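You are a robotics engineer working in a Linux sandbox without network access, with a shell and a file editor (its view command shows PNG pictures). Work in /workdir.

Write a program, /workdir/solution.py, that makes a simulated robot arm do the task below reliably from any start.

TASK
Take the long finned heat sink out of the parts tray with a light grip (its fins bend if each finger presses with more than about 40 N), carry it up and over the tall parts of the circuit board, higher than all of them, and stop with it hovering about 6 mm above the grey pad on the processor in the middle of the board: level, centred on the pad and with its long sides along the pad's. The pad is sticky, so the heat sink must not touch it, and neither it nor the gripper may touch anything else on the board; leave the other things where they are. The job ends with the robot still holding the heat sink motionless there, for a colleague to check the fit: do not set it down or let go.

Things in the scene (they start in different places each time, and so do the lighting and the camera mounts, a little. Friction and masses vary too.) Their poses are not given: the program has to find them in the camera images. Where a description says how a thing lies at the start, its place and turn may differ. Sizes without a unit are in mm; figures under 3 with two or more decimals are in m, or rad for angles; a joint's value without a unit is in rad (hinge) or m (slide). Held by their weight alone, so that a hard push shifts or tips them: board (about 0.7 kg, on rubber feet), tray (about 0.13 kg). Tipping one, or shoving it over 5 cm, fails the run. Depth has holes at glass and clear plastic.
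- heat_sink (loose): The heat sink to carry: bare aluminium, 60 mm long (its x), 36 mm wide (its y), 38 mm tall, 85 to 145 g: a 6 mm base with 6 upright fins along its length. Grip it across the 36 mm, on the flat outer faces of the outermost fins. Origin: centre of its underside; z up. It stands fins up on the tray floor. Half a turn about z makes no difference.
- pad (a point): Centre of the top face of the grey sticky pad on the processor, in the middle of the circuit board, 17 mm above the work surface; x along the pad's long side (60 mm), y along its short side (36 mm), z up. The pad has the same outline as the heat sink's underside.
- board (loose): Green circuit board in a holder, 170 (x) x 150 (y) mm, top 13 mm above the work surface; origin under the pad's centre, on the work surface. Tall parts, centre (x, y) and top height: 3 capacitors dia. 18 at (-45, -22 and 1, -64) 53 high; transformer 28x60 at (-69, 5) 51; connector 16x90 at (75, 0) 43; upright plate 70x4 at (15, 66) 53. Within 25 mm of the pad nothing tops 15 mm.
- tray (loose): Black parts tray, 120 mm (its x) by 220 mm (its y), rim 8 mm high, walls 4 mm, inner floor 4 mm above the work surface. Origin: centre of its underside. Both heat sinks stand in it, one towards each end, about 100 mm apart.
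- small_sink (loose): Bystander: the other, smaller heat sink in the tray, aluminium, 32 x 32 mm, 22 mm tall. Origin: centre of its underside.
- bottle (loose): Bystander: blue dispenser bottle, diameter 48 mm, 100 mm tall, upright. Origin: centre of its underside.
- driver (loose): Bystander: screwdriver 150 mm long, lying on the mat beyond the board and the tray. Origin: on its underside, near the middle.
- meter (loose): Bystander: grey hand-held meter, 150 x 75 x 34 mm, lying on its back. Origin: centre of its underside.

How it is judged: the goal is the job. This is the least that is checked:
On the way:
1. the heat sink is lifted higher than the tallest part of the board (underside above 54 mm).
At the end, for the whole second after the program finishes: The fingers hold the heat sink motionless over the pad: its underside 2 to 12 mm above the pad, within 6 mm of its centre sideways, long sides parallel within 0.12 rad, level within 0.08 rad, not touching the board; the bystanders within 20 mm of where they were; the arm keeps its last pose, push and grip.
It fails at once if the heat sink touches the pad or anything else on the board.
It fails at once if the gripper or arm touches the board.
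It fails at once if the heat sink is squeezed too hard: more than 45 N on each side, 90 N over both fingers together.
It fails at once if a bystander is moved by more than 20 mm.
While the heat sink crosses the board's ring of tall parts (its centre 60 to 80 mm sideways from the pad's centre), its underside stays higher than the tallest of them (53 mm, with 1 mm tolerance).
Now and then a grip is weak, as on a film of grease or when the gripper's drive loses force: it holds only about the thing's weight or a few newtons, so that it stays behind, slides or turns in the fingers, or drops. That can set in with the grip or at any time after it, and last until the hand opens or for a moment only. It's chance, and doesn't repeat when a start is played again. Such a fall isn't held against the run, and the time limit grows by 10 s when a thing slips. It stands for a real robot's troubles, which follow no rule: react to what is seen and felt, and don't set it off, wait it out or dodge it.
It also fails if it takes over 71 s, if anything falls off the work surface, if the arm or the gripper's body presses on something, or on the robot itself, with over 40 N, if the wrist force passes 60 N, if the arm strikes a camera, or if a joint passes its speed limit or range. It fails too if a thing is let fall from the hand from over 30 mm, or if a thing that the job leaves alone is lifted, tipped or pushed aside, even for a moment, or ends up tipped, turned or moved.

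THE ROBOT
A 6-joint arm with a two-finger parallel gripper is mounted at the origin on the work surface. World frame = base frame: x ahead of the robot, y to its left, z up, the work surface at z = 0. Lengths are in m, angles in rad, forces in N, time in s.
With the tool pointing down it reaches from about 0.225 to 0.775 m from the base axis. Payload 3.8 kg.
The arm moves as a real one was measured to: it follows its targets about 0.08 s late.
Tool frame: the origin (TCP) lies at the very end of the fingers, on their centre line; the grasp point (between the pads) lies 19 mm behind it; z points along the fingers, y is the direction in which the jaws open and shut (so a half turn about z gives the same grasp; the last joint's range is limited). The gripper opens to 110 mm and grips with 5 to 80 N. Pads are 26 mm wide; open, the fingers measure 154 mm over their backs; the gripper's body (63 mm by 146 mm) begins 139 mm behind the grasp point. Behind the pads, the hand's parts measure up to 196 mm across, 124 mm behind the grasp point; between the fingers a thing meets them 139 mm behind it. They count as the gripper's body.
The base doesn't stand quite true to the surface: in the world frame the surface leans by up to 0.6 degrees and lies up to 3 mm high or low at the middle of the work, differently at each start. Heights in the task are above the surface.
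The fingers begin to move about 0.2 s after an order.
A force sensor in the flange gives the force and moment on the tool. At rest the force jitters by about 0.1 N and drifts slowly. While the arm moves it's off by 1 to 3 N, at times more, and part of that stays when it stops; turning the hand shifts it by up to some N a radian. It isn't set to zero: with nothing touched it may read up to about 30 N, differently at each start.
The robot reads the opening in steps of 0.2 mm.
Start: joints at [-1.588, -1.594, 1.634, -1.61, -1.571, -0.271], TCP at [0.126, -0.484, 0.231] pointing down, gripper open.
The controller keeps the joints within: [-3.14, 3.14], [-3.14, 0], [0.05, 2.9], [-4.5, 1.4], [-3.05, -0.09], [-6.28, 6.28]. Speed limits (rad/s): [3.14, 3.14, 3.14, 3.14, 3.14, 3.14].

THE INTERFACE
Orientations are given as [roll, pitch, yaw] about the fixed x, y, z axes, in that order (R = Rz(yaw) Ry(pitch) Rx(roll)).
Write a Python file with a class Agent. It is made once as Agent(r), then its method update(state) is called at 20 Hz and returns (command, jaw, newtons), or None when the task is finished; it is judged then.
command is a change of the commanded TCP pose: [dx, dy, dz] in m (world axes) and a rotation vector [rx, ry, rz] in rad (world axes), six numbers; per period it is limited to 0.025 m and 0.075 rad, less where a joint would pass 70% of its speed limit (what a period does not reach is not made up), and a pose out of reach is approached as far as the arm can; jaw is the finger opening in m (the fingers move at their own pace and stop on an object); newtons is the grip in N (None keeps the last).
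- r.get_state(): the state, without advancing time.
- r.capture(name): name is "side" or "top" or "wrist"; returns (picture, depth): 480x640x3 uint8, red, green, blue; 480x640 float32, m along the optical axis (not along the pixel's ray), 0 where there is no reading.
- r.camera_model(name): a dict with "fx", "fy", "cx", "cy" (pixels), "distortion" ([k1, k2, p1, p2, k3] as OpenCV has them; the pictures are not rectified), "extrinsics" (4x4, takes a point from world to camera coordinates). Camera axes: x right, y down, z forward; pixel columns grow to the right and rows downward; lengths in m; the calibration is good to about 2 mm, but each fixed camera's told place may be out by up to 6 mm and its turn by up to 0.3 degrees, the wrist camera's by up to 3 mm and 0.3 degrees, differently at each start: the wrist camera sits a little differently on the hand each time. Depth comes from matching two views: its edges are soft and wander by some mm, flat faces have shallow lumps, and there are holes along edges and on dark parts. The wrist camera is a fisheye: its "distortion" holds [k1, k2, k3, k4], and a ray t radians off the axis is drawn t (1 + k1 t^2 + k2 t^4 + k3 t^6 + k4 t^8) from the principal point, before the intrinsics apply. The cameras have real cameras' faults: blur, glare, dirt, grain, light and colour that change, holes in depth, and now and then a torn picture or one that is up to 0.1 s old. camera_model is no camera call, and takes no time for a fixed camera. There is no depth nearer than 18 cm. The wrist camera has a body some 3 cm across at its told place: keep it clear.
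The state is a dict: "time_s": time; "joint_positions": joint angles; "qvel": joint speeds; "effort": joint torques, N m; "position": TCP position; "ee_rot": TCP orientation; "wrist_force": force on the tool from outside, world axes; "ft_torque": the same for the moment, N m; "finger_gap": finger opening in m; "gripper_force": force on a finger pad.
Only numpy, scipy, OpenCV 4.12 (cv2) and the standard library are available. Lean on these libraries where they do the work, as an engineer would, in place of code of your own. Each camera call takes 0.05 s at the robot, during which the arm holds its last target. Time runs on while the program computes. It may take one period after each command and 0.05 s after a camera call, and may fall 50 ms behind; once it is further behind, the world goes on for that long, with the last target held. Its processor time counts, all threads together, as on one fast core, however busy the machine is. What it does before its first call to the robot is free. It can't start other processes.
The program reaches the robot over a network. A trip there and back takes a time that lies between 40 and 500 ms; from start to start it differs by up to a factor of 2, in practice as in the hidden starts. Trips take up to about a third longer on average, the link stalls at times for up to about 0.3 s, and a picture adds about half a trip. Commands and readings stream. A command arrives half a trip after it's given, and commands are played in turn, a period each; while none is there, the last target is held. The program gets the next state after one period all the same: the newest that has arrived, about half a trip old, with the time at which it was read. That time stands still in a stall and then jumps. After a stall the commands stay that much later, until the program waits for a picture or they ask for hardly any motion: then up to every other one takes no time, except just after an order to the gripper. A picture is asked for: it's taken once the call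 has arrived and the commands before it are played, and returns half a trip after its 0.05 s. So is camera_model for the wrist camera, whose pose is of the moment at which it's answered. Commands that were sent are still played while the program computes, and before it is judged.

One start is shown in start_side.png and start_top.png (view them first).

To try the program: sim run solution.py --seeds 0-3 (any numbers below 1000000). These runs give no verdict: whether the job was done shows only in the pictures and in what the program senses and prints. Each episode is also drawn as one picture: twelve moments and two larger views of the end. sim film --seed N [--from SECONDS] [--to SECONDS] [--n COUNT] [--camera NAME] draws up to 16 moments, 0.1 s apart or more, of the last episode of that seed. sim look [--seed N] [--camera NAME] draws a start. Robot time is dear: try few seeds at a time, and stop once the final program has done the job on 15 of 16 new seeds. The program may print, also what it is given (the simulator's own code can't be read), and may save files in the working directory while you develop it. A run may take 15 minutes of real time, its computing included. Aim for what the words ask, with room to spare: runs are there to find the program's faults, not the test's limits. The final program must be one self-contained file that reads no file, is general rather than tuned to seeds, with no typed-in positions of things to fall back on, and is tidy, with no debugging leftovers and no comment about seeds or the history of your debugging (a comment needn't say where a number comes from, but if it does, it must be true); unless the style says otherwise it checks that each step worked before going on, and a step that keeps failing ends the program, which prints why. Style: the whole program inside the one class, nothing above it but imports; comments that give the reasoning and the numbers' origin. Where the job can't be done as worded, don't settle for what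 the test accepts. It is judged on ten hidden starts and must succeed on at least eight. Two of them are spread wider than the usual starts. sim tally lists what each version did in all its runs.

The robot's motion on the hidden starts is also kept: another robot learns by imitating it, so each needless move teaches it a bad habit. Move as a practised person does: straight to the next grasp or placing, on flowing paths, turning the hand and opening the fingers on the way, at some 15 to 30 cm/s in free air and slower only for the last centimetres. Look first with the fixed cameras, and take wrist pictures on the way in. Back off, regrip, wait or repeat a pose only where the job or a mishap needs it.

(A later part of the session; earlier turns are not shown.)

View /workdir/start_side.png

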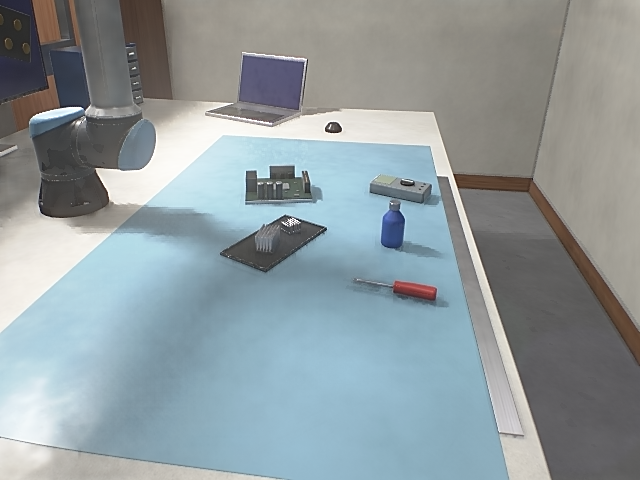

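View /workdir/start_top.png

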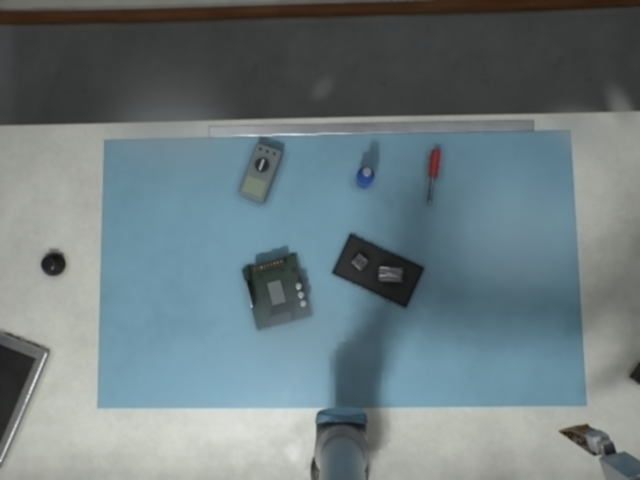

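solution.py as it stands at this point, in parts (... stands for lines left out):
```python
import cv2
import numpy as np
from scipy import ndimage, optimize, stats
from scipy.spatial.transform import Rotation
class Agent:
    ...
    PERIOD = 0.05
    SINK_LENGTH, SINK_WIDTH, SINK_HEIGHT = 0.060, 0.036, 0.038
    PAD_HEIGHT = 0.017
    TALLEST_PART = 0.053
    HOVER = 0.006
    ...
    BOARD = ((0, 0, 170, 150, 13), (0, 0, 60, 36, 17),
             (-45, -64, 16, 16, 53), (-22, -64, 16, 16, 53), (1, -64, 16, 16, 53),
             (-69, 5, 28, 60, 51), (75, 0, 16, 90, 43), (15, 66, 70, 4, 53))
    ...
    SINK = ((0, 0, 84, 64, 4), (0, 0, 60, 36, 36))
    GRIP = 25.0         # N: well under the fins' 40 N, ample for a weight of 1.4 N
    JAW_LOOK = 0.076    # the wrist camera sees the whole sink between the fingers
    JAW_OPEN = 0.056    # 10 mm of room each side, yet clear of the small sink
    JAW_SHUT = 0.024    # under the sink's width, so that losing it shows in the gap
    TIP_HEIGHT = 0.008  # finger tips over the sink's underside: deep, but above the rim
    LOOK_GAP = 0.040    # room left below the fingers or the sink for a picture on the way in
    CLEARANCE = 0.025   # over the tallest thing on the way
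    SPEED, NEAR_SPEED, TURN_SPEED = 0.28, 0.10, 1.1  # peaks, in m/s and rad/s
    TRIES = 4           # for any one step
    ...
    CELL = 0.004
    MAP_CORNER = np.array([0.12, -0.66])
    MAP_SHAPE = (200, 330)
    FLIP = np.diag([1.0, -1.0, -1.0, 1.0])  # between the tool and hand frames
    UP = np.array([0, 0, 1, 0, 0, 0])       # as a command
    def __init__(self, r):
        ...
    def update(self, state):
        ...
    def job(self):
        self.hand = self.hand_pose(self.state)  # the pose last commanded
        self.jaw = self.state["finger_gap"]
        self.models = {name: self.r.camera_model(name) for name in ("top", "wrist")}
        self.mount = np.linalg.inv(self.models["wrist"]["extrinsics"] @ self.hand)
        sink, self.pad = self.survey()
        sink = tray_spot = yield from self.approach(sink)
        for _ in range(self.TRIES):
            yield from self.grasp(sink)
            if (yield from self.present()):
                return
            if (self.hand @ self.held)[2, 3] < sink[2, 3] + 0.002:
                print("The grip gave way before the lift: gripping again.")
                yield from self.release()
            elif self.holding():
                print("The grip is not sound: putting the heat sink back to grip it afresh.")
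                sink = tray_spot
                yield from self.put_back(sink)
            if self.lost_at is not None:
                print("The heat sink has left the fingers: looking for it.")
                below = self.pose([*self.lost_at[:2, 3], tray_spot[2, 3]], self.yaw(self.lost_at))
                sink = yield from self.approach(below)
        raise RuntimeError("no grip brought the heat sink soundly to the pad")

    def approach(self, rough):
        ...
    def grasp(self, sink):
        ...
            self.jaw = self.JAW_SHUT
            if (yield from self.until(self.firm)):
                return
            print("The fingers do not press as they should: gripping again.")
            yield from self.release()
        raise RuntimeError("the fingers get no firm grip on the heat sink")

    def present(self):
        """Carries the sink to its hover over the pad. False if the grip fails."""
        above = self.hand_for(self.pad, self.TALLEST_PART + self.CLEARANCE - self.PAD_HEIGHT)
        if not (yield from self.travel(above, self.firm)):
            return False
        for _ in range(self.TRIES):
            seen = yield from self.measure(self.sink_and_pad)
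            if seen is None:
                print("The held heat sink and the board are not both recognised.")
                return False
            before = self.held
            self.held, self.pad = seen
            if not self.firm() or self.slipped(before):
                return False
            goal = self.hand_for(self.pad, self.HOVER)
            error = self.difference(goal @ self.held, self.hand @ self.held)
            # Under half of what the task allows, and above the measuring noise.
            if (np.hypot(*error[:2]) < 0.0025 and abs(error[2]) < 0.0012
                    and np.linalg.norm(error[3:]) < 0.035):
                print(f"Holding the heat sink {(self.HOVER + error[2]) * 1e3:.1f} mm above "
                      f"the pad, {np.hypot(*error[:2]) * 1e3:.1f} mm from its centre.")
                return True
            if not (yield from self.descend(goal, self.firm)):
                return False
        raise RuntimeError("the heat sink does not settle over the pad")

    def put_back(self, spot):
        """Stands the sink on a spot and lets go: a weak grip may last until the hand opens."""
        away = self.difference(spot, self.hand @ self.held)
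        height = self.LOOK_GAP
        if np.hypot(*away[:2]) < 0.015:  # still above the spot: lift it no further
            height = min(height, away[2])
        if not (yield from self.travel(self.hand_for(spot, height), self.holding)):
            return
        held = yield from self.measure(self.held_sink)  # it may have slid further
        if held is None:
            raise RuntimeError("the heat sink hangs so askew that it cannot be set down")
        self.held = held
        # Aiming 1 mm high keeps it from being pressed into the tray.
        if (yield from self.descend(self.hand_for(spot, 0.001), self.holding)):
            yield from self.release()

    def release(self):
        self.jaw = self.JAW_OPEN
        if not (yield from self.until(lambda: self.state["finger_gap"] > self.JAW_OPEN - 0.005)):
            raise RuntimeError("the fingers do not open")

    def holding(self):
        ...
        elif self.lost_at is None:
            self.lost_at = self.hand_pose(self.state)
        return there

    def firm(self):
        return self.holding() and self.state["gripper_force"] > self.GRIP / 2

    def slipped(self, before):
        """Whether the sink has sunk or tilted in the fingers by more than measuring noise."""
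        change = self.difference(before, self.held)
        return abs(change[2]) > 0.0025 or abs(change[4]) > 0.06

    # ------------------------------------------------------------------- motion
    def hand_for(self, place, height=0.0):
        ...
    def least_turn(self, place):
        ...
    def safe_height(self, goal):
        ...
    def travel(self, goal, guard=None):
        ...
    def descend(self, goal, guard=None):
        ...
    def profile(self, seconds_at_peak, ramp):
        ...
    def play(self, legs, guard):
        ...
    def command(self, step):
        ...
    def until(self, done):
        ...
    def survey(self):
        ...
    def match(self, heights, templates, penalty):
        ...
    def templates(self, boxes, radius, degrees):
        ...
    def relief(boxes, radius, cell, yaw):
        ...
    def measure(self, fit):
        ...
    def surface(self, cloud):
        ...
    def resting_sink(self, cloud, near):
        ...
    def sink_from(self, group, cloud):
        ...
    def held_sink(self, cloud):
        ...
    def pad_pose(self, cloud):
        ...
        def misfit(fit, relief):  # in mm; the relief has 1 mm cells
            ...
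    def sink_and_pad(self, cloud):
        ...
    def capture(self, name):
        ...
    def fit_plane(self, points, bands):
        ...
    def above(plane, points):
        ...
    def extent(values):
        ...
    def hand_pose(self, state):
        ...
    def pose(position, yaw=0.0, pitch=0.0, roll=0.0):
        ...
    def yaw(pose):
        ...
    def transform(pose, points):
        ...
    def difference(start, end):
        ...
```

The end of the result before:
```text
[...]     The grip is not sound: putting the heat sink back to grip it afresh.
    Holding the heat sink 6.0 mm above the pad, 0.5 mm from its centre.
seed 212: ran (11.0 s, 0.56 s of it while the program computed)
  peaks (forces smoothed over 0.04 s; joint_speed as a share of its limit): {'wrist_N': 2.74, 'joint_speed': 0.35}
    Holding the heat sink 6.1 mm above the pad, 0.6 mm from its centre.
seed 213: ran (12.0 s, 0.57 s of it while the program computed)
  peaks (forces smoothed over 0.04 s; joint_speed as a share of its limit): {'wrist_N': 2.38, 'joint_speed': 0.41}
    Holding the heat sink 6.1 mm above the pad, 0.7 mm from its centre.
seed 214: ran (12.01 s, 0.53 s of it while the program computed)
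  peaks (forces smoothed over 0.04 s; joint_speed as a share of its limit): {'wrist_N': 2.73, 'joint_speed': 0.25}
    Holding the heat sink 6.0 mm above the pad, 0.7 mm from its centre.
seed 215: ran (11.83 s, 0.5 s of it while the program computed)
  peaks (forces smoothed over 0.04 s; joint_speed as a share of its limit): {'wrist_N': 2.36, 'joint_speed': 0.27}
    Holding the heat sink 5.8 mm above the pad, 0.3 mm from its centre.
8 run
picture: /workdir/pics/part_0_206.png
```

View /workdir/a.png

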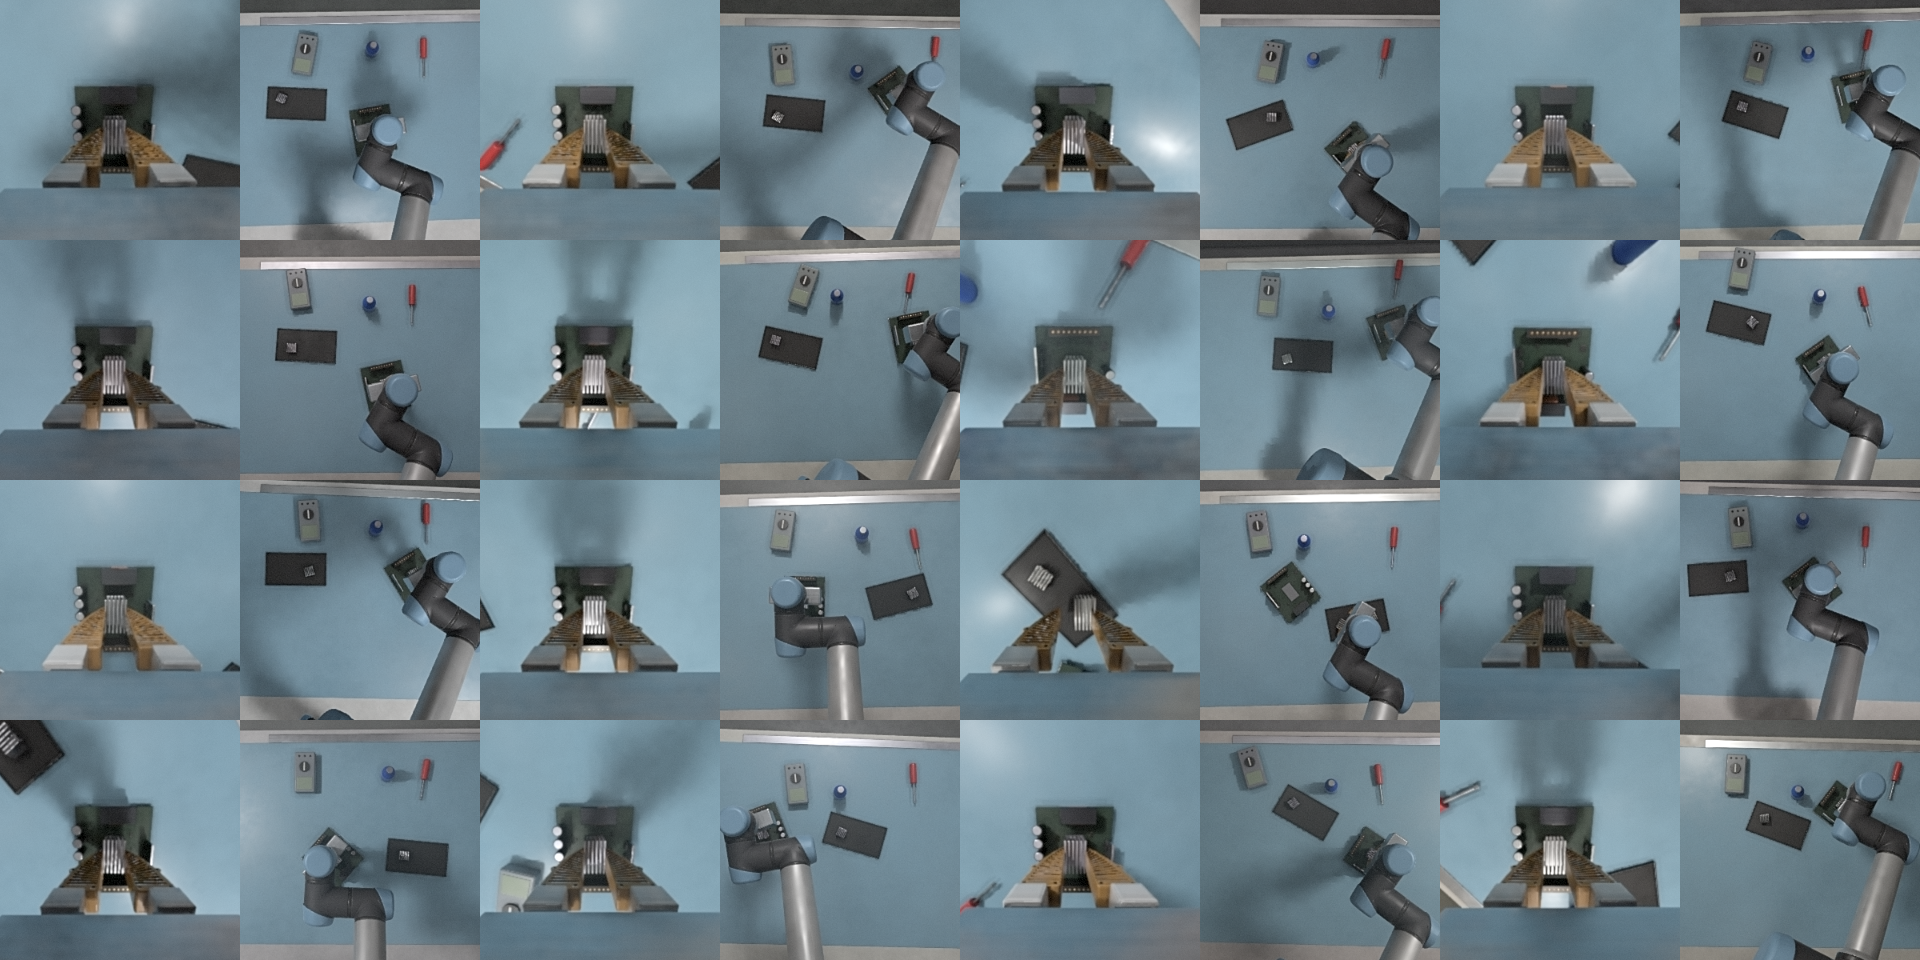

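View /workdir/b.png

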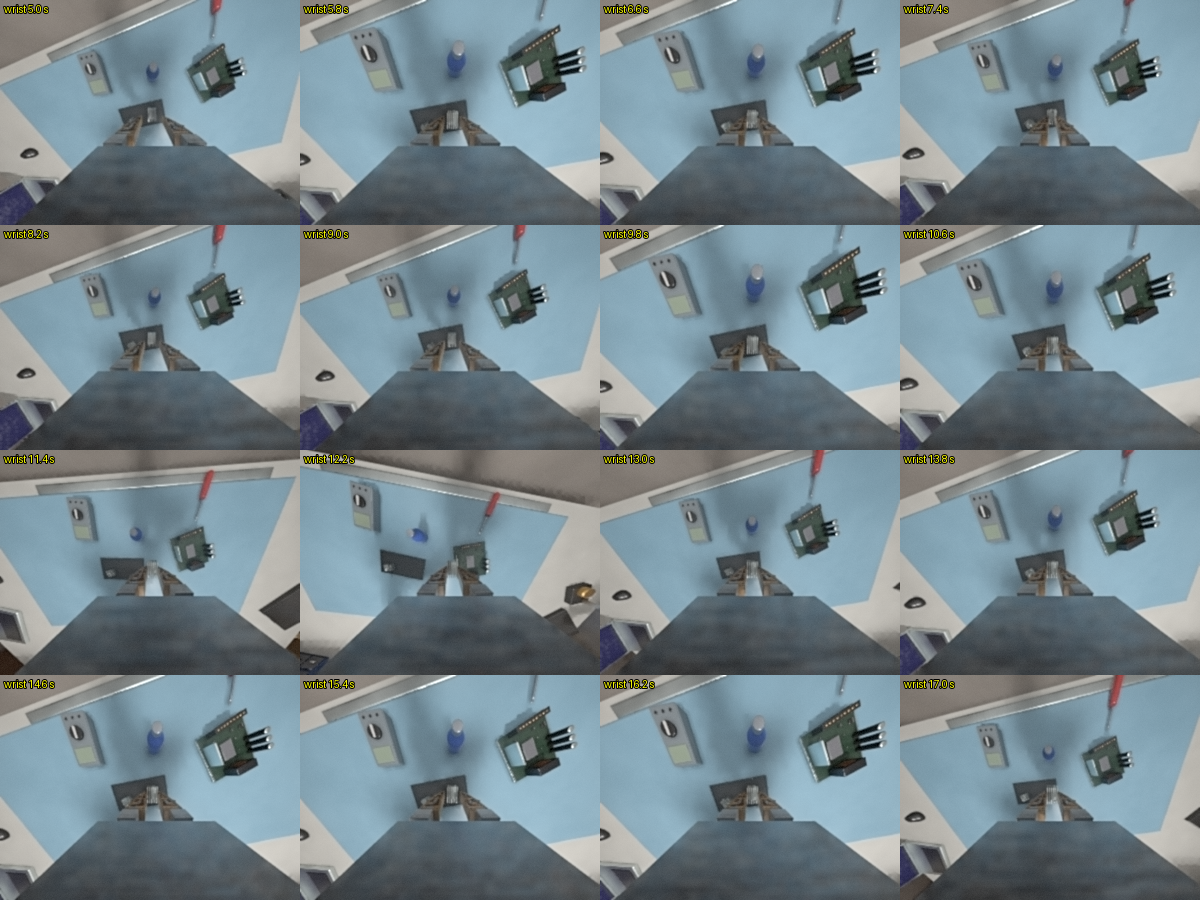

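```bash
cd /workdir; for c in wrist side; do sim film --seed 210 --from 5 --to 8 --n 16 --camera $c | tee f.txt; cp $(grep -o '/workdir/pics/.*png' f.txt) $c.png; done
python3 - <<'E'
import cv2,numpy as np
for c,(y,x,n) in (('wrist',(85,110,80)),('side',(75,105,80))):
    im=cv2.imread(c+'.png');T=[cv2.resize(im[i*225+y:i*225+y+n,j*300+x:j*300+x+n],None,fx=4,fy=4,interpolation=cv2.INTER_CUBIC) for i in range(4) for j in range(4)]
    cv2.imwrite(c+'2.png',np.vstack([np.hstack(T[i:i+4]) for i in range(0,16,4)]))
E
```

View /workdir/wrist2.png

View /workdir/side2.png

```bash
cd /workdir; cp pics/film_*_210.png b.png; python3 - <<'E'
import pickle,glob,numpy as np
np.set_printoptions(precision=1,suppress=True)
for f in ('d/r1799216605448008739.pkl','d/r1799216877634861886.pkl'):
    D=pickle.load(open(f,'rb'));print()
    for st,h,j in D['log']:
        if j<.03 and st['finger_gap']<.04 and st['time_s']<8.6: print('%.2f z %.1f cmd %.1f gap %.1f F %.1f'%(st['time_s'],st['position'][2]*1e3,h[2,3]*1e3,st['finger_gap']*1e3,st['gripper_force']),st['wrist_force'])
E
```

View /workdir/b.png

```text
picture: /workdir/pics/part_1_210.png
picture: /workdir/pics/part_2_210.png
```

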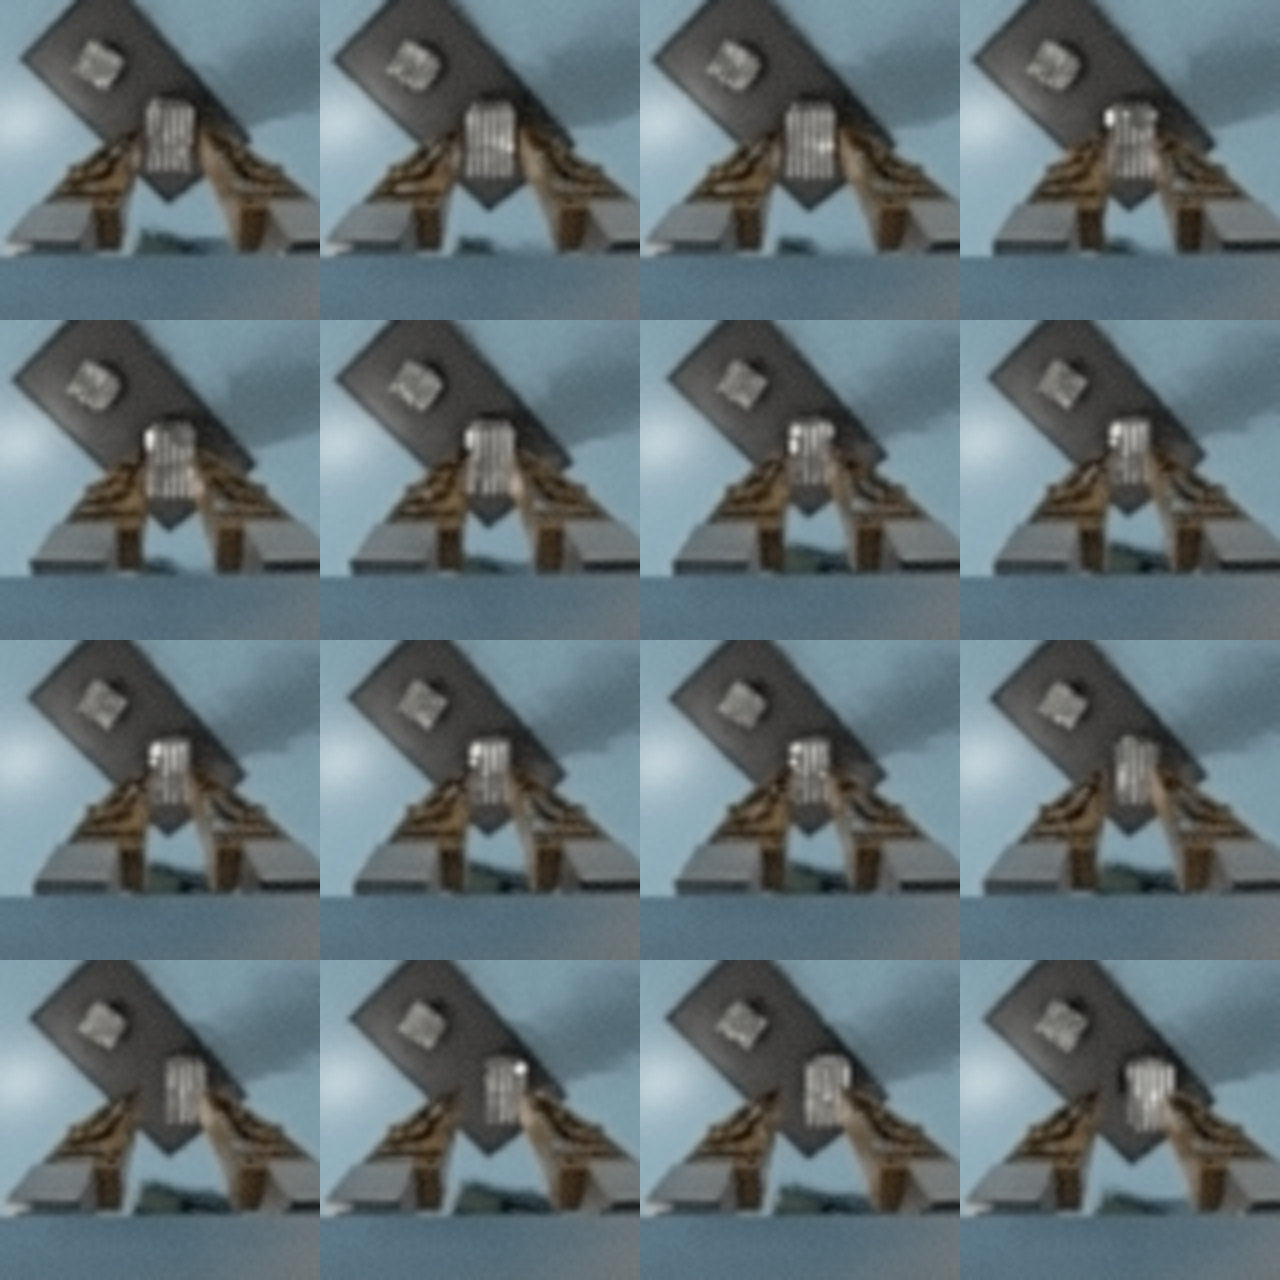

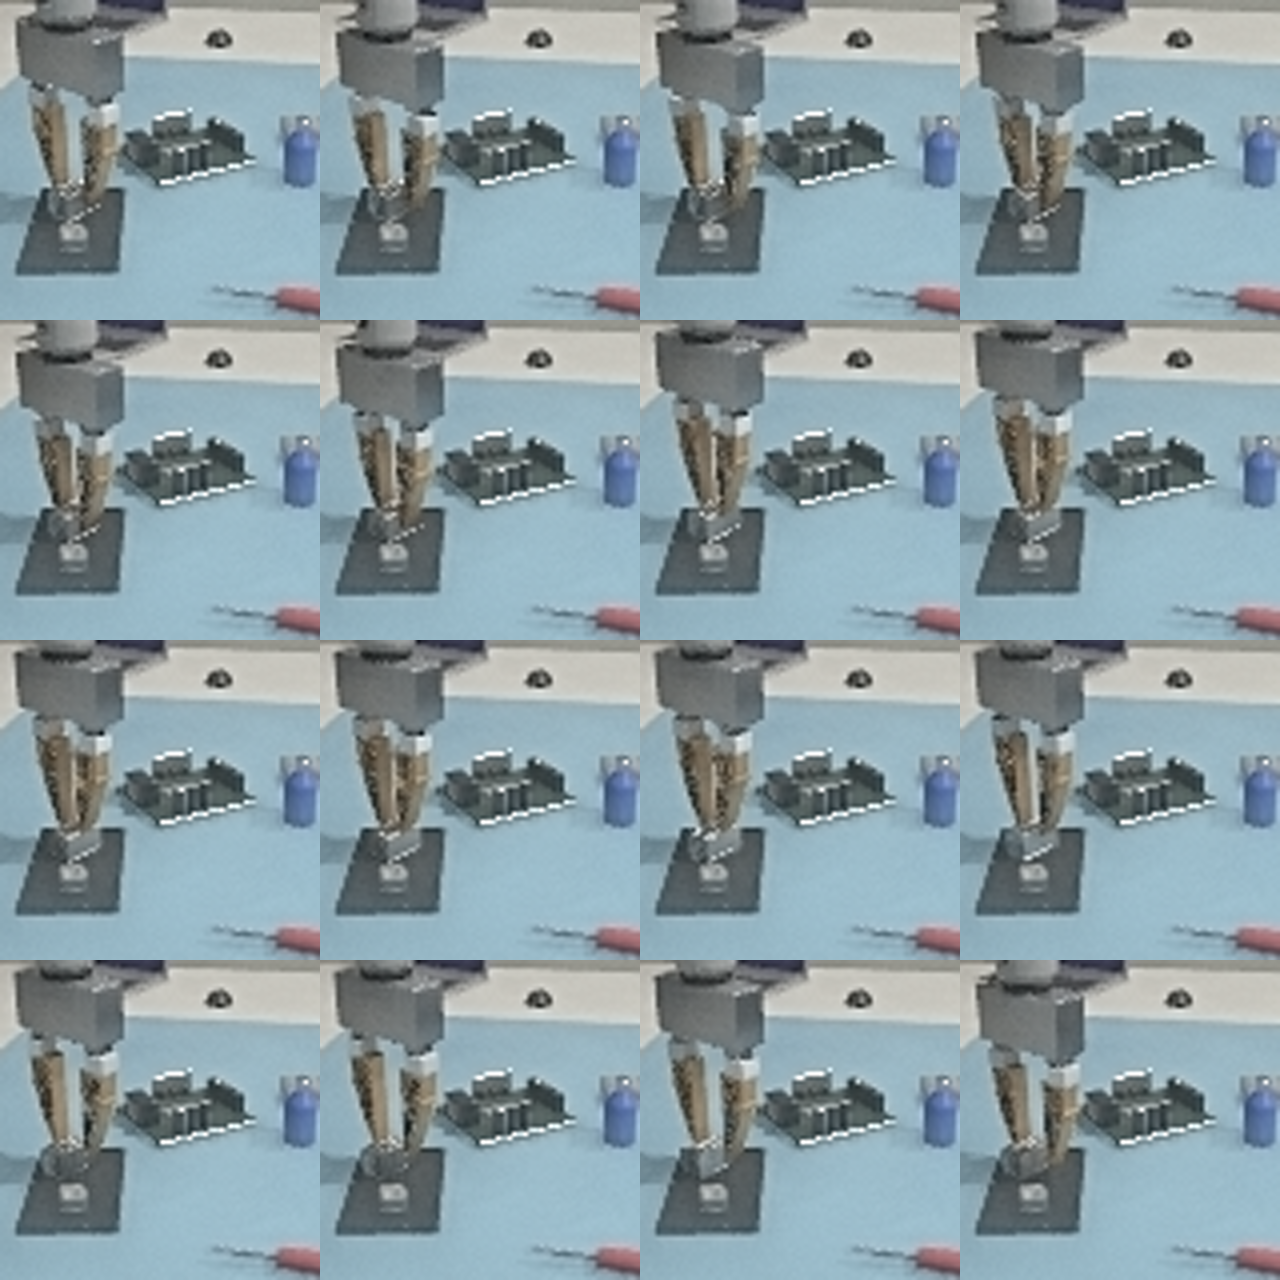

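```text

6.46 z 17.5 cmd 17.5 gap 39.0 F 1.6 [4.1 1.  2.8]
6.50 z 17.6 cmd 17.9 gap 34.4 F 25.0 [ 3.5 -0.   3.6]
6.55 z 17.6 cmd 19.5 gap 34.4 F 25.0 [3.8 0.8 3.7]
6.60 z 17.6 cmd 23.2 gap 34.4 F 25.0 [4.  0.6 3.7]
6.65 z 17.6 cmd 29.3 gap 34.4 F 25.0 [3.9 0.7 3.7]
6.71 z 17.6 cmd 35.9 gap 35.4 F 8.6 [4.  0.6 3.4]
6.76 z 17.6 cmd 40.8 gap 35.6 F 7.4 [3.7 0.6 3.7]
6.80 z 17.6 cmd 44.1 gap 35.6 F 7.3 [4.  0.5 3.5]
6.86 z 17.6 cmd 45.7 gap 35.6 F 7.3 [3.7 0.7 2.4]
6.90 z 18.0 cmd 46.3 gap 35.6 F 7.3 [4.1 0.7 2.1]
6.93 z 18.8 cmd 48.5 gap 35.4 F 7.2 [3.9 0.5 1.4]
7.00 z 22.8 cmd 53.0 gap 35.4 F 7.2 [4.2 0.7 0.9]
7.05 z 28.1 cmd 59.2 gap 35.3 F 7.2 [3.2 1.5 2.9]
7.09 z 33.2 cmd 65.9 gap 34.9 F 7.2 [3.  0.  3.3]
7.16 z 40.1 cmd 72.7 gap 33.9 F 7.3 [ 3.8 -0.2  3.6]
7.20 z 43.1 cmd 78.9 gap 32.5 F 7.2 [3.4 0.3 3.6]
7.25 z 45.2 cmd 82.5 gap 27.2 F 0.4 [2.7 0.4 4.2]
7.31 z 46.8 cmd 85.1 gap 24.9 F 0.0 [3.6 0.5 2.6]
7.35 z 48.6 cmd 86.9 gap 24.4 F 0.0 [ 3.7 -0.2  2.1]
7.41 z 53.4 cmd 87.8 gap 24.1 F 0.0 [3.9 0.3 2.2]

7.00 z 14.0 cmd 14.3 gap 34.6 F 25.1 [2.6 9.2 5.7]
7.07 z 14.0 cmd 15.8 gap 34.6 F 25.0 [1.8 9.4 5.3]
7.11 z 14.0 cmd 19.2 gap 34.6 F 25.0 [1.7 9.3 5. ]
7.14 z 14.0 cmd 24.7 gap 34.6 F 25.0 [2.  9.  5.1]
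7.22 z 14.0 cmd 30.8 gap 35.6 F 7.4 [1.7 9.3 5.1]
7.27 z 14.0 cmd 35.3 gap 35.8 F 3.5 [1.6 8.9 5.6]
7.32 z 14.0 cmd 38.3 gap 35.8 F 3.1 [1.8 9.1 5.5]
7.37 z 14.0 cmd 39.8 gap 35.8 F 3.1 [1.8 9.2 5.4]
7.41 z 14.0 cmd 40.7 gap 35.8 F 3.1 [1.6 9.  5.6]
7.47 z 14.1 cmd 43.3 gap 35.8 F 3.1 [1.7 9.4 5.1]
7.52 z 14.5 cmd 46.9 gap 35.8 F 3.1 [1.6 9.  5.3]
7.57 z 15.9 cmd 50.5 gap 35.8 F 3.1 [1.2 9.2 4. ]
7.61 z 18.3 cmd 53.1 gap 35.8 F 3.1 [1.4 9.5 3.4]
7.66 z 22.9 cmd 54.0 gap 35.8 F 3.1 [2.3 9.  3.9]
7.72 z 29.2 cmd 54.0 gap 35.6 F 3.1 [1.9 8.6 5.5]
7.77 z 34.0 cmd 54.0 gap 35.4 F 3.1 [1.7 9.  5.4]
7.81 z 36.9 cmd 54.0 gap 35.3 F 3.1 [2.  9.8 5.3]
7.86 z 39.1 cmd 53.9 gap 35.1 F 3.1 [1.6 9.2 5.4]
8.52 z 54.0 cmd 53.8 gap 24.1 F 0.0 [2.2 9.9 5.4]
8.57 z 54.0 cmd 53.7 gap 24.1 F 0.0 [2.  9.5 5.3]
```

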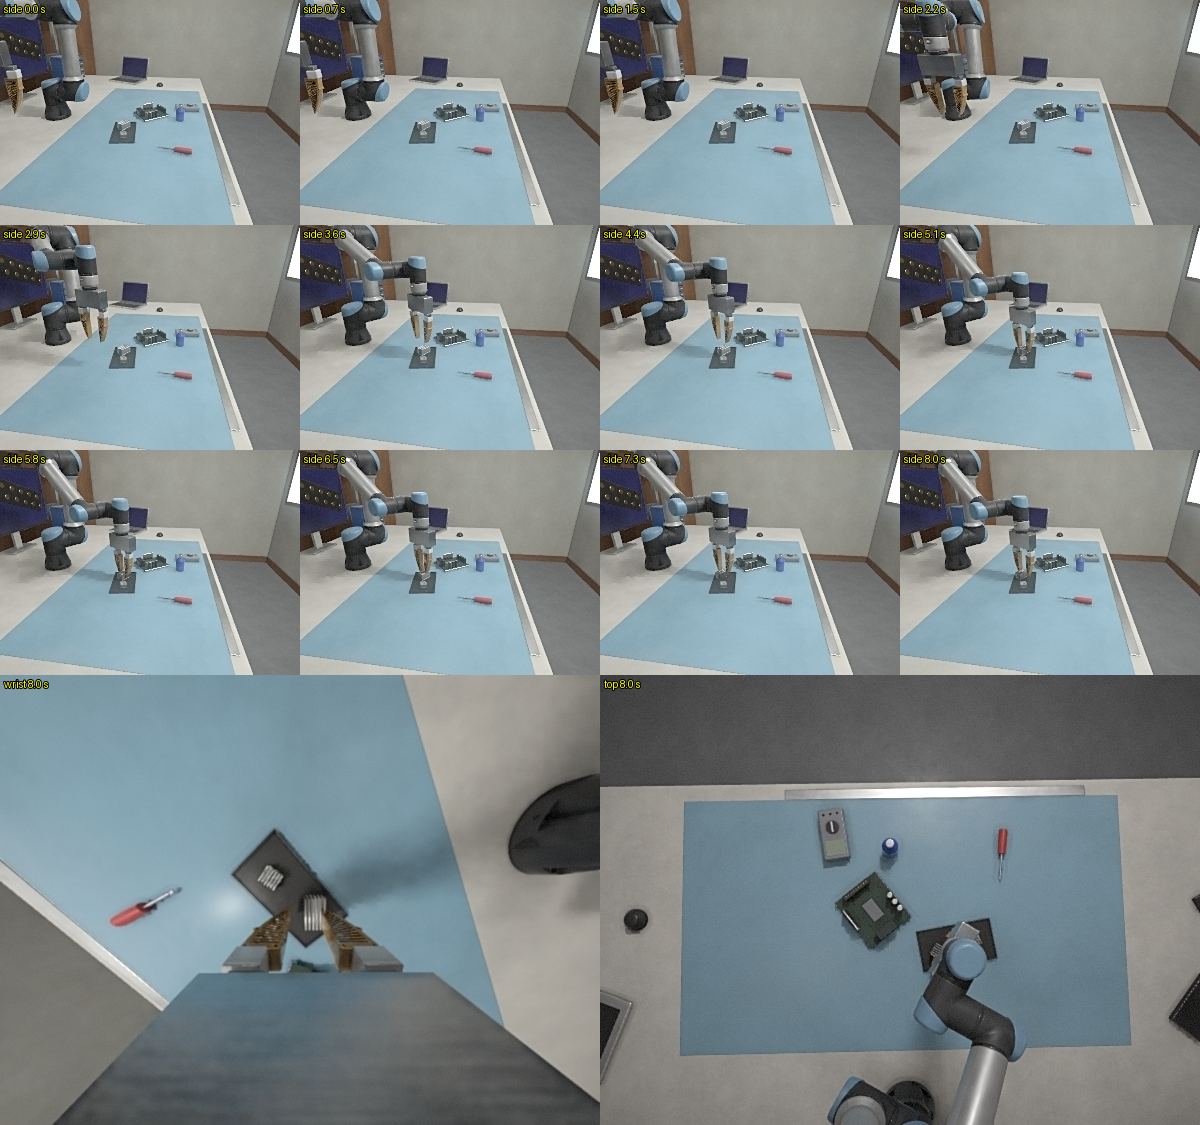

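```bash
cd /workdir; cat > ed.py <<'E'
s=open('solution.py').read()
def rep(a,b):
    global s
    assert s.count(a)==1,a
    s=s.replace(a,b)
rep('''                sink = yield from self.approach(below)
''','''                sink = yield from self.approach(below)
            elif not self.seated():  # let go from the finger tips, it may have hopped aside
                sink = yield from self.approach(sink)
''')
rep('''        above = self.hand_for(self.pad, self.TALLEST_PART + self.CLEARANCE - self.PAD_HEIGHT)
        if not (yield from self.travel(above, self.firm)):
''','''        if not (yield from self.carry()):
''')
rep('''    def present(self):
        """Carries the sink''','''    def carry(self):
        """Takes the sink up and over to above the pad. False if the grip fails."""
        height = self.TALLEST_PART + self.CLEARANCE - self.PAD_HEIGHT
        for _ in range(self.TRIES):
            if (yield from self.travel(self.hand_for(self.pad, height), self.firm)):
                return True
            if not self.firm():
                break
            print("The grip faltered: checking how the heat sink sits.")
            yield from self.check_seat()
            if not (self.firm() and self.seated()):
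                break
        return False

    def present(self):
        """Brings the sink''')
rep("            if not (yield from self.descend(goal, self.firm)):\n","            yield from self.descend(goal, self.firm)\n            if not self.firm():\n")
a=s.index("        held = yield from self.measure(self.held_sink)  # it may");b=s.index("    def release(")
s=s[:a]+'''        yield from self.check_seat()  # it may have slid further
        # Aiming 1 mm high keeps it from being pressed into the tray.
        goal = self.hand_for(spot, 0.001)
        goal[2, 3] = min(goal[2, 3], self.hand[2, 3])
        if (yield from self.descend(goal, self.holding)):
            yield from self.release()

    def check_seat(self):
        """Measures the held sink. If it is not recognised, takes it to hang by its last 5 mm."""
        held = yield from self.measure(self.held_sink)
        self.held = self.pose([0, 0, 0.005 - self.SINK_HEIGHT]) if held is None else held

'''+s[b:]
rep('''    def slipped(''','''    def seated(self):
        """Whether the fingers reach over half way down the sink, and it is about level."""
        return self.held[2, 3] > -0.016 and abs(self.held[0, 2]) < 0.15

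    def slipped(''')
rep('''        if np.hypot(*away[:2]) < 0.015:  # still above the spot: lift it no further
            height = min(height, away[2])''','''        if np.hypot(*away[:2]) < 0.015:  # still above the spot: lift it no further
            height = min(height, away[2])''')
rep('''            if (self.hand @ self.held)[2, 3] < sink[2, 3] + 0.002:
''','''            if self.hand[2, 3] < sink[2, 3] + self.TIP_HEIGHT + 0.002:
''')
open('solution.py','w').write(s)
E
python3 ed.py
cat > inj.py <<'E'

Log=Agent
class Agent(Log):
    n=0;k=None;done=False
    def update(s,st):
        if MODE=='blip' and s.k is not None and s.n<3: st=dict(st,gripper_force=2.0)
        o=super().update(st)
        if o is None: return o
        if s.k is None and st['gripper_force']>10:
            if not hasattr(s,'p0'): s.p0=s.hand[:3,3].copy()
            if MODE=='stay' or np.hypot(*(s.hand[:3,3]-s.p0)[:2])>.1: s.k=1
        if s.k:
            s.n+=1
            if o[1]>.05: s.done=True
            if MODE=='stay' and not s.done: return o[0],.0375,o[2]
        return o
    def firm(s):
        return super().firm() and not (MODE=='stay' and s.n>=3 and not s.done)
E
for p in "stay 210" "blip 211"; do set -- $p; (cat solution.py tail.py inj.py; echo "MODE='$1'") > t_$1.py; echo == $1; sim run t_$1.py --seeds $2; done
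```

```text
== stay
seed 210: ran (15.27 s, 0.75 s of it while the program computed)
  peaks (forces smoothed over 0.04 s; joint_speed as a share of its limit): {'wrist_N': 2.27, 'joint_speed': 0.37}
  printed:
      match 0.06 [564.  84.] 0.7
      match 0.16 [ 448. -124.] 0.87
      t 3.94 rest [ 451.3 -108.6    4.6    0.     0.   994.8]
      t 5.60 gap/force (34.6, 25) [ 451.3 -108.6   12.6]
    The grip is not sound: putting the heat sink back to grip it afresh.
      t 6.11 gap/force (36.6, 0) [ 451.1 -108.5   20.7]
      t 6.57 held [  0.7   1.1 -24.6   0.    0.    0. ]
      t 6.16 gap/force (37.2, 0) [ 451.3 -108.6   24.5]
      t 6.62 gap/force (37.5, 0) [ 451.3 -108.6   29.5]
      t 8.43 rest [ 449.9 -108.9    4.6    0.     0.   977.4]
      t 9.97 gap/force (34.6, 25) [ 449.9 -108.9   12.6]
      t 12.25 held [ 1.   0.3 -8.3  0.   0.   0. ]
          pad [567.4  94.4  17.    0.    0.  665.3] hand z 86.3
      t 13.77 held [ 0.8  0.4 -8.6  0.   0.   0. ]
          pad [568.   94.2  17.    0.    0.  663.2] hand z 31.3
    Holding the heat sink 5.7 mm above the pad, 0.8 mm from its centre.
    d/r1799217376401222257.pkl
seed 210 drawn, picture: /workdir/pics/film_51_210.png
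1 run
== blip
seed 211: ran (14.26 s, 0.72 s of it while the program computed)
  peaks (forces smoothed over 0.04 s; joint_speed as a share of its limit): {'wrist_N': 3.93, 'joint_speed': 0.3}
  printed:
      match 0.04 [556. -52.] 0.7
      match 0.12 [588. 336.] 1.4
      t 5.83 rest [ 595.   336.3    6.4    0.     0.  1413.7]
      t 7.37 gap/force (34.4, 25) [595.1 336.3  14.4]
      t 8.31 gap/force (34.4, 2) [593.7 321.8  75. ]
      t 8.42 gap/force (34.4, 25) [591.5 301.1  76.6]
    The grip faltered: checking how the heat sink sits.
      t 9.15 held [ 0.2 -1.  -8.4  0.   0.   0. ]
      t 11.33 held [ 0.2 -0.9 -8.4  0.   0.   0. ]
          pad [563.8 -48.9  17.9   0.    0.  689.6] hand z 77.1
      t 12.76 held [ 0.7 -1.  -8.1  0.   0.   0. ]
          pad [564.4 -49.1  17.9   0.    0.  682.9] hand z 32.3
    Holding the heat sink 6.3 mm above the pad, 0.5 mm from its centre.
    d/r1799217386358935533.pkl
seed 211 drawn, picture: /workdir/pics/film_52_211.png
1 run
```

```bash
cd /workdir; sim run solution.py --seeds 300-307 | grep -v -e printed -e drawn
```

```text
seed 300: ran (12.0 s, 0.66 s of it while the program computed)
  peaks (forces smoothed over 0.04 s; joint_speed as a share of its limit): {'wrist_N': 3.03, 'joint_speed': 0.18}
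    Holding the heat sink 6.1 mm above the pad, 0.7 mm from its centre.
seed 301: ran (12.44 s, 0.53 s of it while the program computed)
  peaks (forces smoothed over 0.04 s; joint_speed as a share of its limit): {'wrist_N': 2.72, 'joint_speed': 0.41}
    Holding the heat sink 5.7 mm above the pad, 1.1 mm from its centre.
seed 302: ran (12.03 s, 0.57 s of it while the program computed)
  peaks (forces smoothed over 0.04 s; joint_speed as a share of its limit): {'wrist_N': 2.73, 'joint_speed': 0.35}
    Holding the heat sink 5.7 mm above the pad, 1.3 mm from its centre.
seed 303: ran (11.72 s, 0.68 s of it while the program computed)
  peaks (forces smoothed over 0.04 s; joint_speed as a share of its limit): {'wrist_N': 2.62, 'joint_speed': 0.19}
    Holding the heat sink 6.1 mm above the pad, 1.1 mm from its centre.
seed 304: ran (13.92 s, 0.63 s of it while the program computed)
  peaks (forces smoothed over 0.04 s; joint_speed as a share of its limit): {'wrist_N': 3.84, 'joint_speed': 0.3}
    Holding the heat sink 5.8 mm above the pad, 0.8 mm from its centre.
seed 305: ran (16.47 s, 0.42 s of it while the program computed)
  peaks (forces smoothed over 0.04 s; joint_speed as a share of its limit): {'wrist_N': 2.83, 'joint_speed': 0.4}
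    The grip is not sound: putting the heat sink back to grip it afresh.
    Holding the heat sink 6.3 mm above the pad, 0.7 mm from its centre.
seed 306: ran (11.83 s, 0.58 s of it while the program computed)
  peaks (forces smoothed over 0.04 s; joint_speed as a share of its limit): {'wrist_N': 2.56, 'joint_speed': 0.47}
    Holding the heat sink 6.2 mm above the pad, 1.1 mm from its centre.
seed 307: ran (11.99 s, 0.52 s of it while the program computed)
  peaks (forces smoothed over 0.04 s; joint_speed as a share of its limit): {'wrist_N': 2.51, 'joint_speed': 0.22}
    Holding the heat sink 5.7 mm above the pad, 0.7 mm from its centre.
8 run
```

```bash
cd /workdir; sim run solution.py --seeds 308-315 | grep -v -e printed -e drawn; sim film --seed 305 --from 5 --to 12.5 --n 16 --camera wrist | tee f.txt; cp $(grep -o '/workdir/pics/.*png' f.txt) b.png
python3 - <<'E'
import cv2,glob,numpy as np
T=[]
for s in range(300,316):
    im=cv2.imread(sorted(glob.glob('pics/film_*_%d.png'%s))[0]);T.append(np.hstack([cv2.resize(im[840:980,237:377],(240,240)),cv2.resize(im[770:1070,760:1060],(240,240))]))
cv2.imwrite('a.png',np.vstack([np.hstack(T[i:i+4]) for i in range(0,16,4)]))
E
sim tally
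```

View /workdir/a.png

View /workdir/b.png

```text
seed 308: ran (12.19 s, 0.64 s of it while the program computed)
  peaks (forces smoothed over 0.04 s; joint_speed as a share of its limit): {'wrist_N': 3.16, 'joint_speed': 0.2}
    Holding the heat sink 5.9 mm above the pad, 1.7 mm from its centre.
seed 309: ran (13.13 s, 0.62 s of it while the program computed)
  peaks (forces smoothed over 0.04 s; joint_speed as a share of its limit): {'wrist_N': 2.72, 'joint_speed': 0.24}
    Holding the heat sink 5.6 mm above the pad, 0.9 mm from its centre.
seed 310: ran (13.5 s, 0.61 s of it while the program computed)
  peaks (forces smoothed over 0.04 s; joint_speed as a share of its limit): {'wrist_N': 2.69, 'joint_speed': 0.4}
    Holding the heat sink 6.5 mm above the pad, 0.4 mm from its centre.
seed 311: ran (13.77 s, 0.64 s of it while the program computed)
  peaks (forces smoothed over 0.04 s; joint_speed as a share of its limit): {'wrist_N': 2.74, 'joint_speed': 0.4}
    Holding the heat sink 6.4 mm above the pad, 1.9 mm from its centre.
seed 312: ran (11.96 s, 0.44 s of it while the program computed)
  peaks (forces smoothed over 0.04 s; joint_speed as a share of its limit): {'wrist_N': 2.32, 'joint_speed': 0.34}
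    Holding the heat sink 6.1 mm above the pad, 1.2 mm from its centre.
seed 313: ran (13.19 s, 0.52 s of it while the program computed)
  peaks (forces smoothed over 0.04 s; joint_speed as a share of its limit): {'wrist_N': 2.73, 'joint_speed': 0.37}
    Holding the heat sink 6.2 mm above the pad, 0.4 mm from its centre.
seed 314: ran (11.8 s, 0.6 s of it while the program computed)
  peaks (forces smoothed over 0.04 s; joint_speed as a share of its limit): {'wrist_N': 2.45, 'joint_speed': 0.31}
    Holding the heat sink 6.3 mm above the pad, 1.3 mm from its centre.
seed 315: ran (13.27 s, 0.43 s of it while the program computed)
  peaks (forces smoothed over 0.04 s; joint_speed as a share of its limit): {'wrist_N': 2.48, 'joint_speed': 0.41}
    Holding the heat sink 6.2 mm above the pad, 1.1 mm from its centre.
8 run
picture: /workdir/pics/part_3_305.png
versions 1-3: 18 runs
version 4, t_stay.py: 1 runs, on seeds 4; peak wrist force 4 N, highest fall 1 mm, largest shift of a thing to be left alone 0 mm
version 5, t_slide.py: 1 runs, on seeds 5; peak wrist force 2 N, highest fall 3 mm, largest shift of a thing to be left alone 0 mm
version 6, t_drop.py: 1 runs, on seeds 7; peak wrist force 4 N, highest fall 59 mm, largest shift of a thing to be left alone 0 mm
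version 7, t_force.py: 1 runs, on seeds 8; peak wrist force 4 N, highest fall 0 mm, largest shift of a thing to be left alone 0 mm
version 8, dev.py: 8 runs, on seeds 100-107; peak wrist force 4 N, highest fall 0 mm, largest shift of a thing to be left alone 0 mm
version 9, dev.py: 2 runs, on seeds 103,106; peak wrist force 4 N, highest fall 0 mm, largest shift of a thing to be left alone 0 mm
version 10, t_drop.py: 1 runs, on seeds 9; peak wrist force 2 N, highest fall 42 mm, largest shift of a thing to be left alone 0 mm
version 11, t_force.py: 1 runs, on seeds 10; peak wrist force 3 N, highest fall 0 mm, largest shift of a thing to be left alone 0 mm
version 12, solution.py: 16 runs, on seeds 200-215; peak wrist force 62 N, highest fall 0 mm, largest shift of a thing to be left alone 0 mm
version 13, t_stay.py: 1 runs, on seeds 210; peak wrist force 2 N, highest fall 3 mm, largest shift of a thing to be left alone 0 mm
version 14, t_blip.py: 1 runs, on seeds 211; peak wrist force 4 N, highest fall 0 mm, largest shift of a thing to be left alone 0 mm
version 15, solution.py as it stands: 16 runs, on seeds 300-315; peak wrist force 4 N, highest fall 0 mm, largest shift of a thing to be left alone 0 mm
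```

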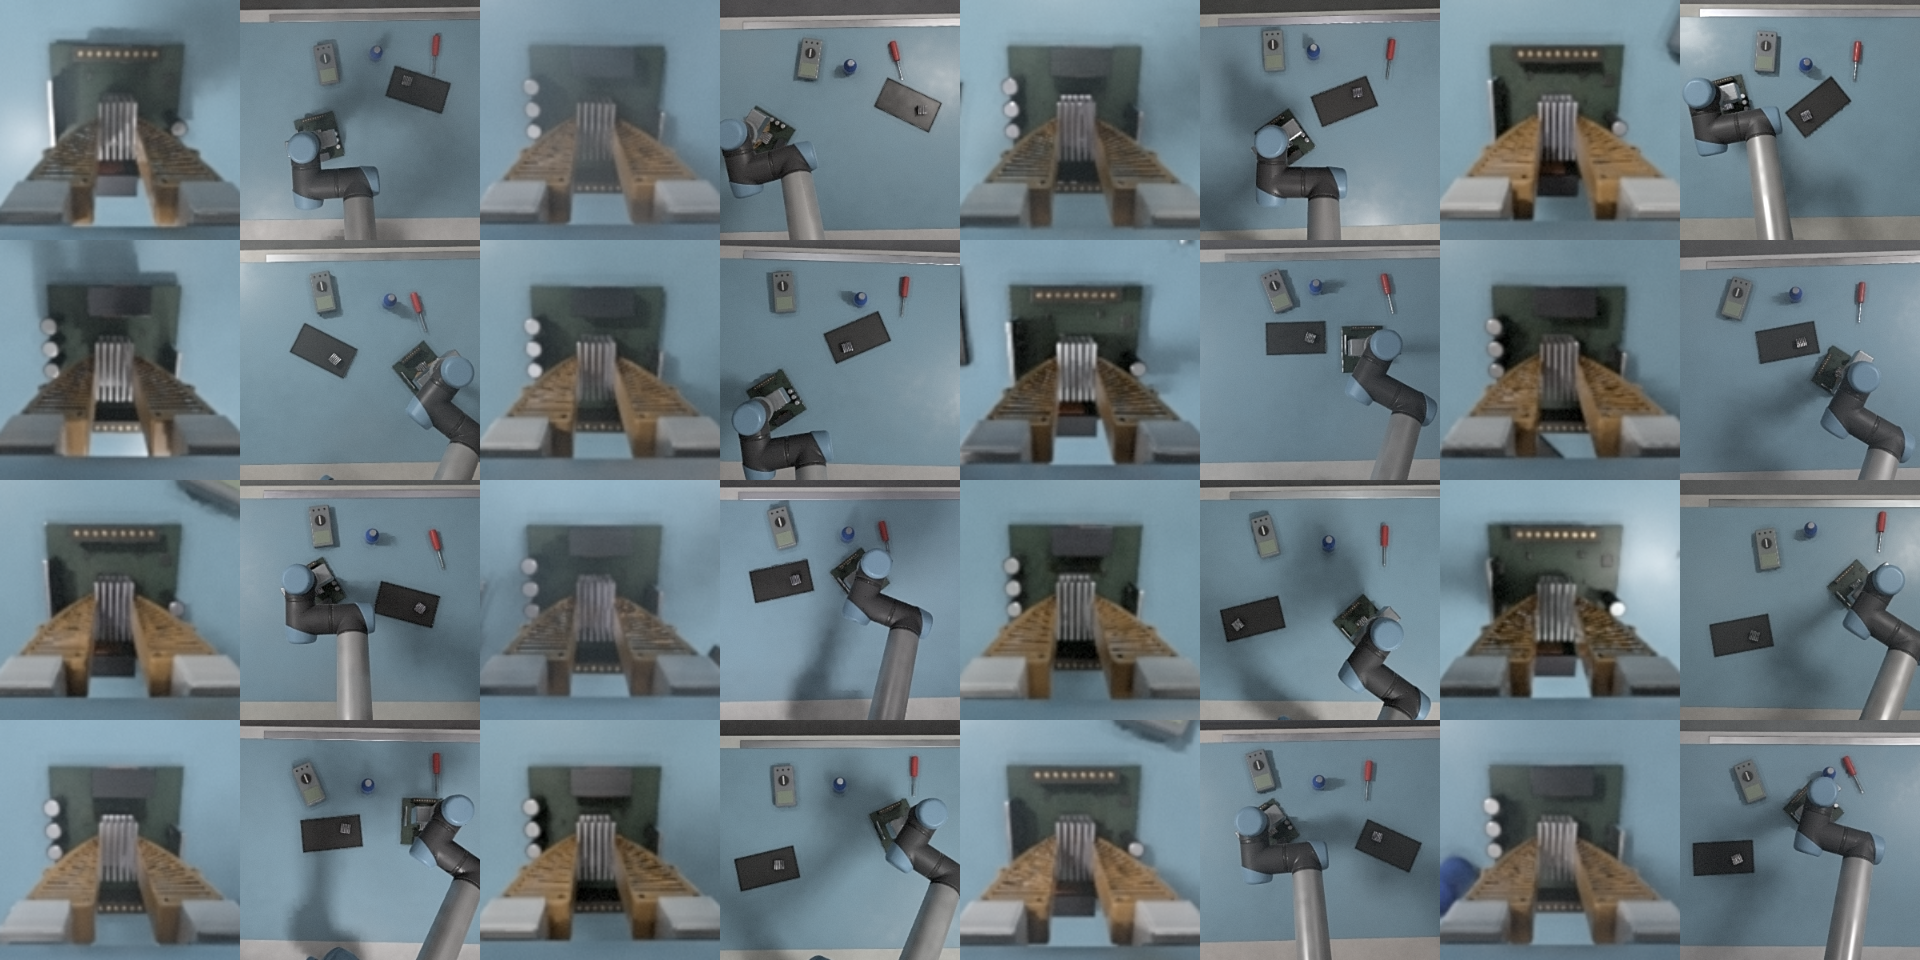

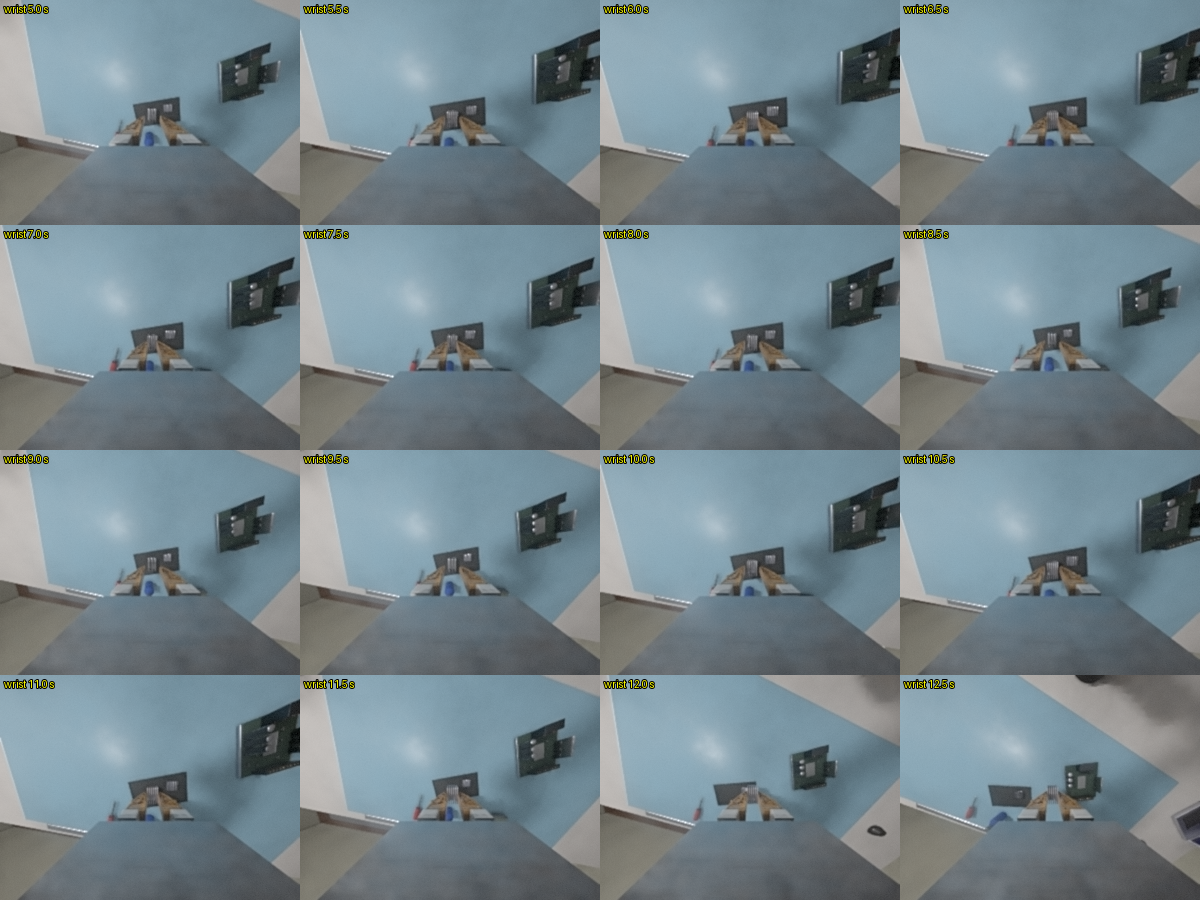

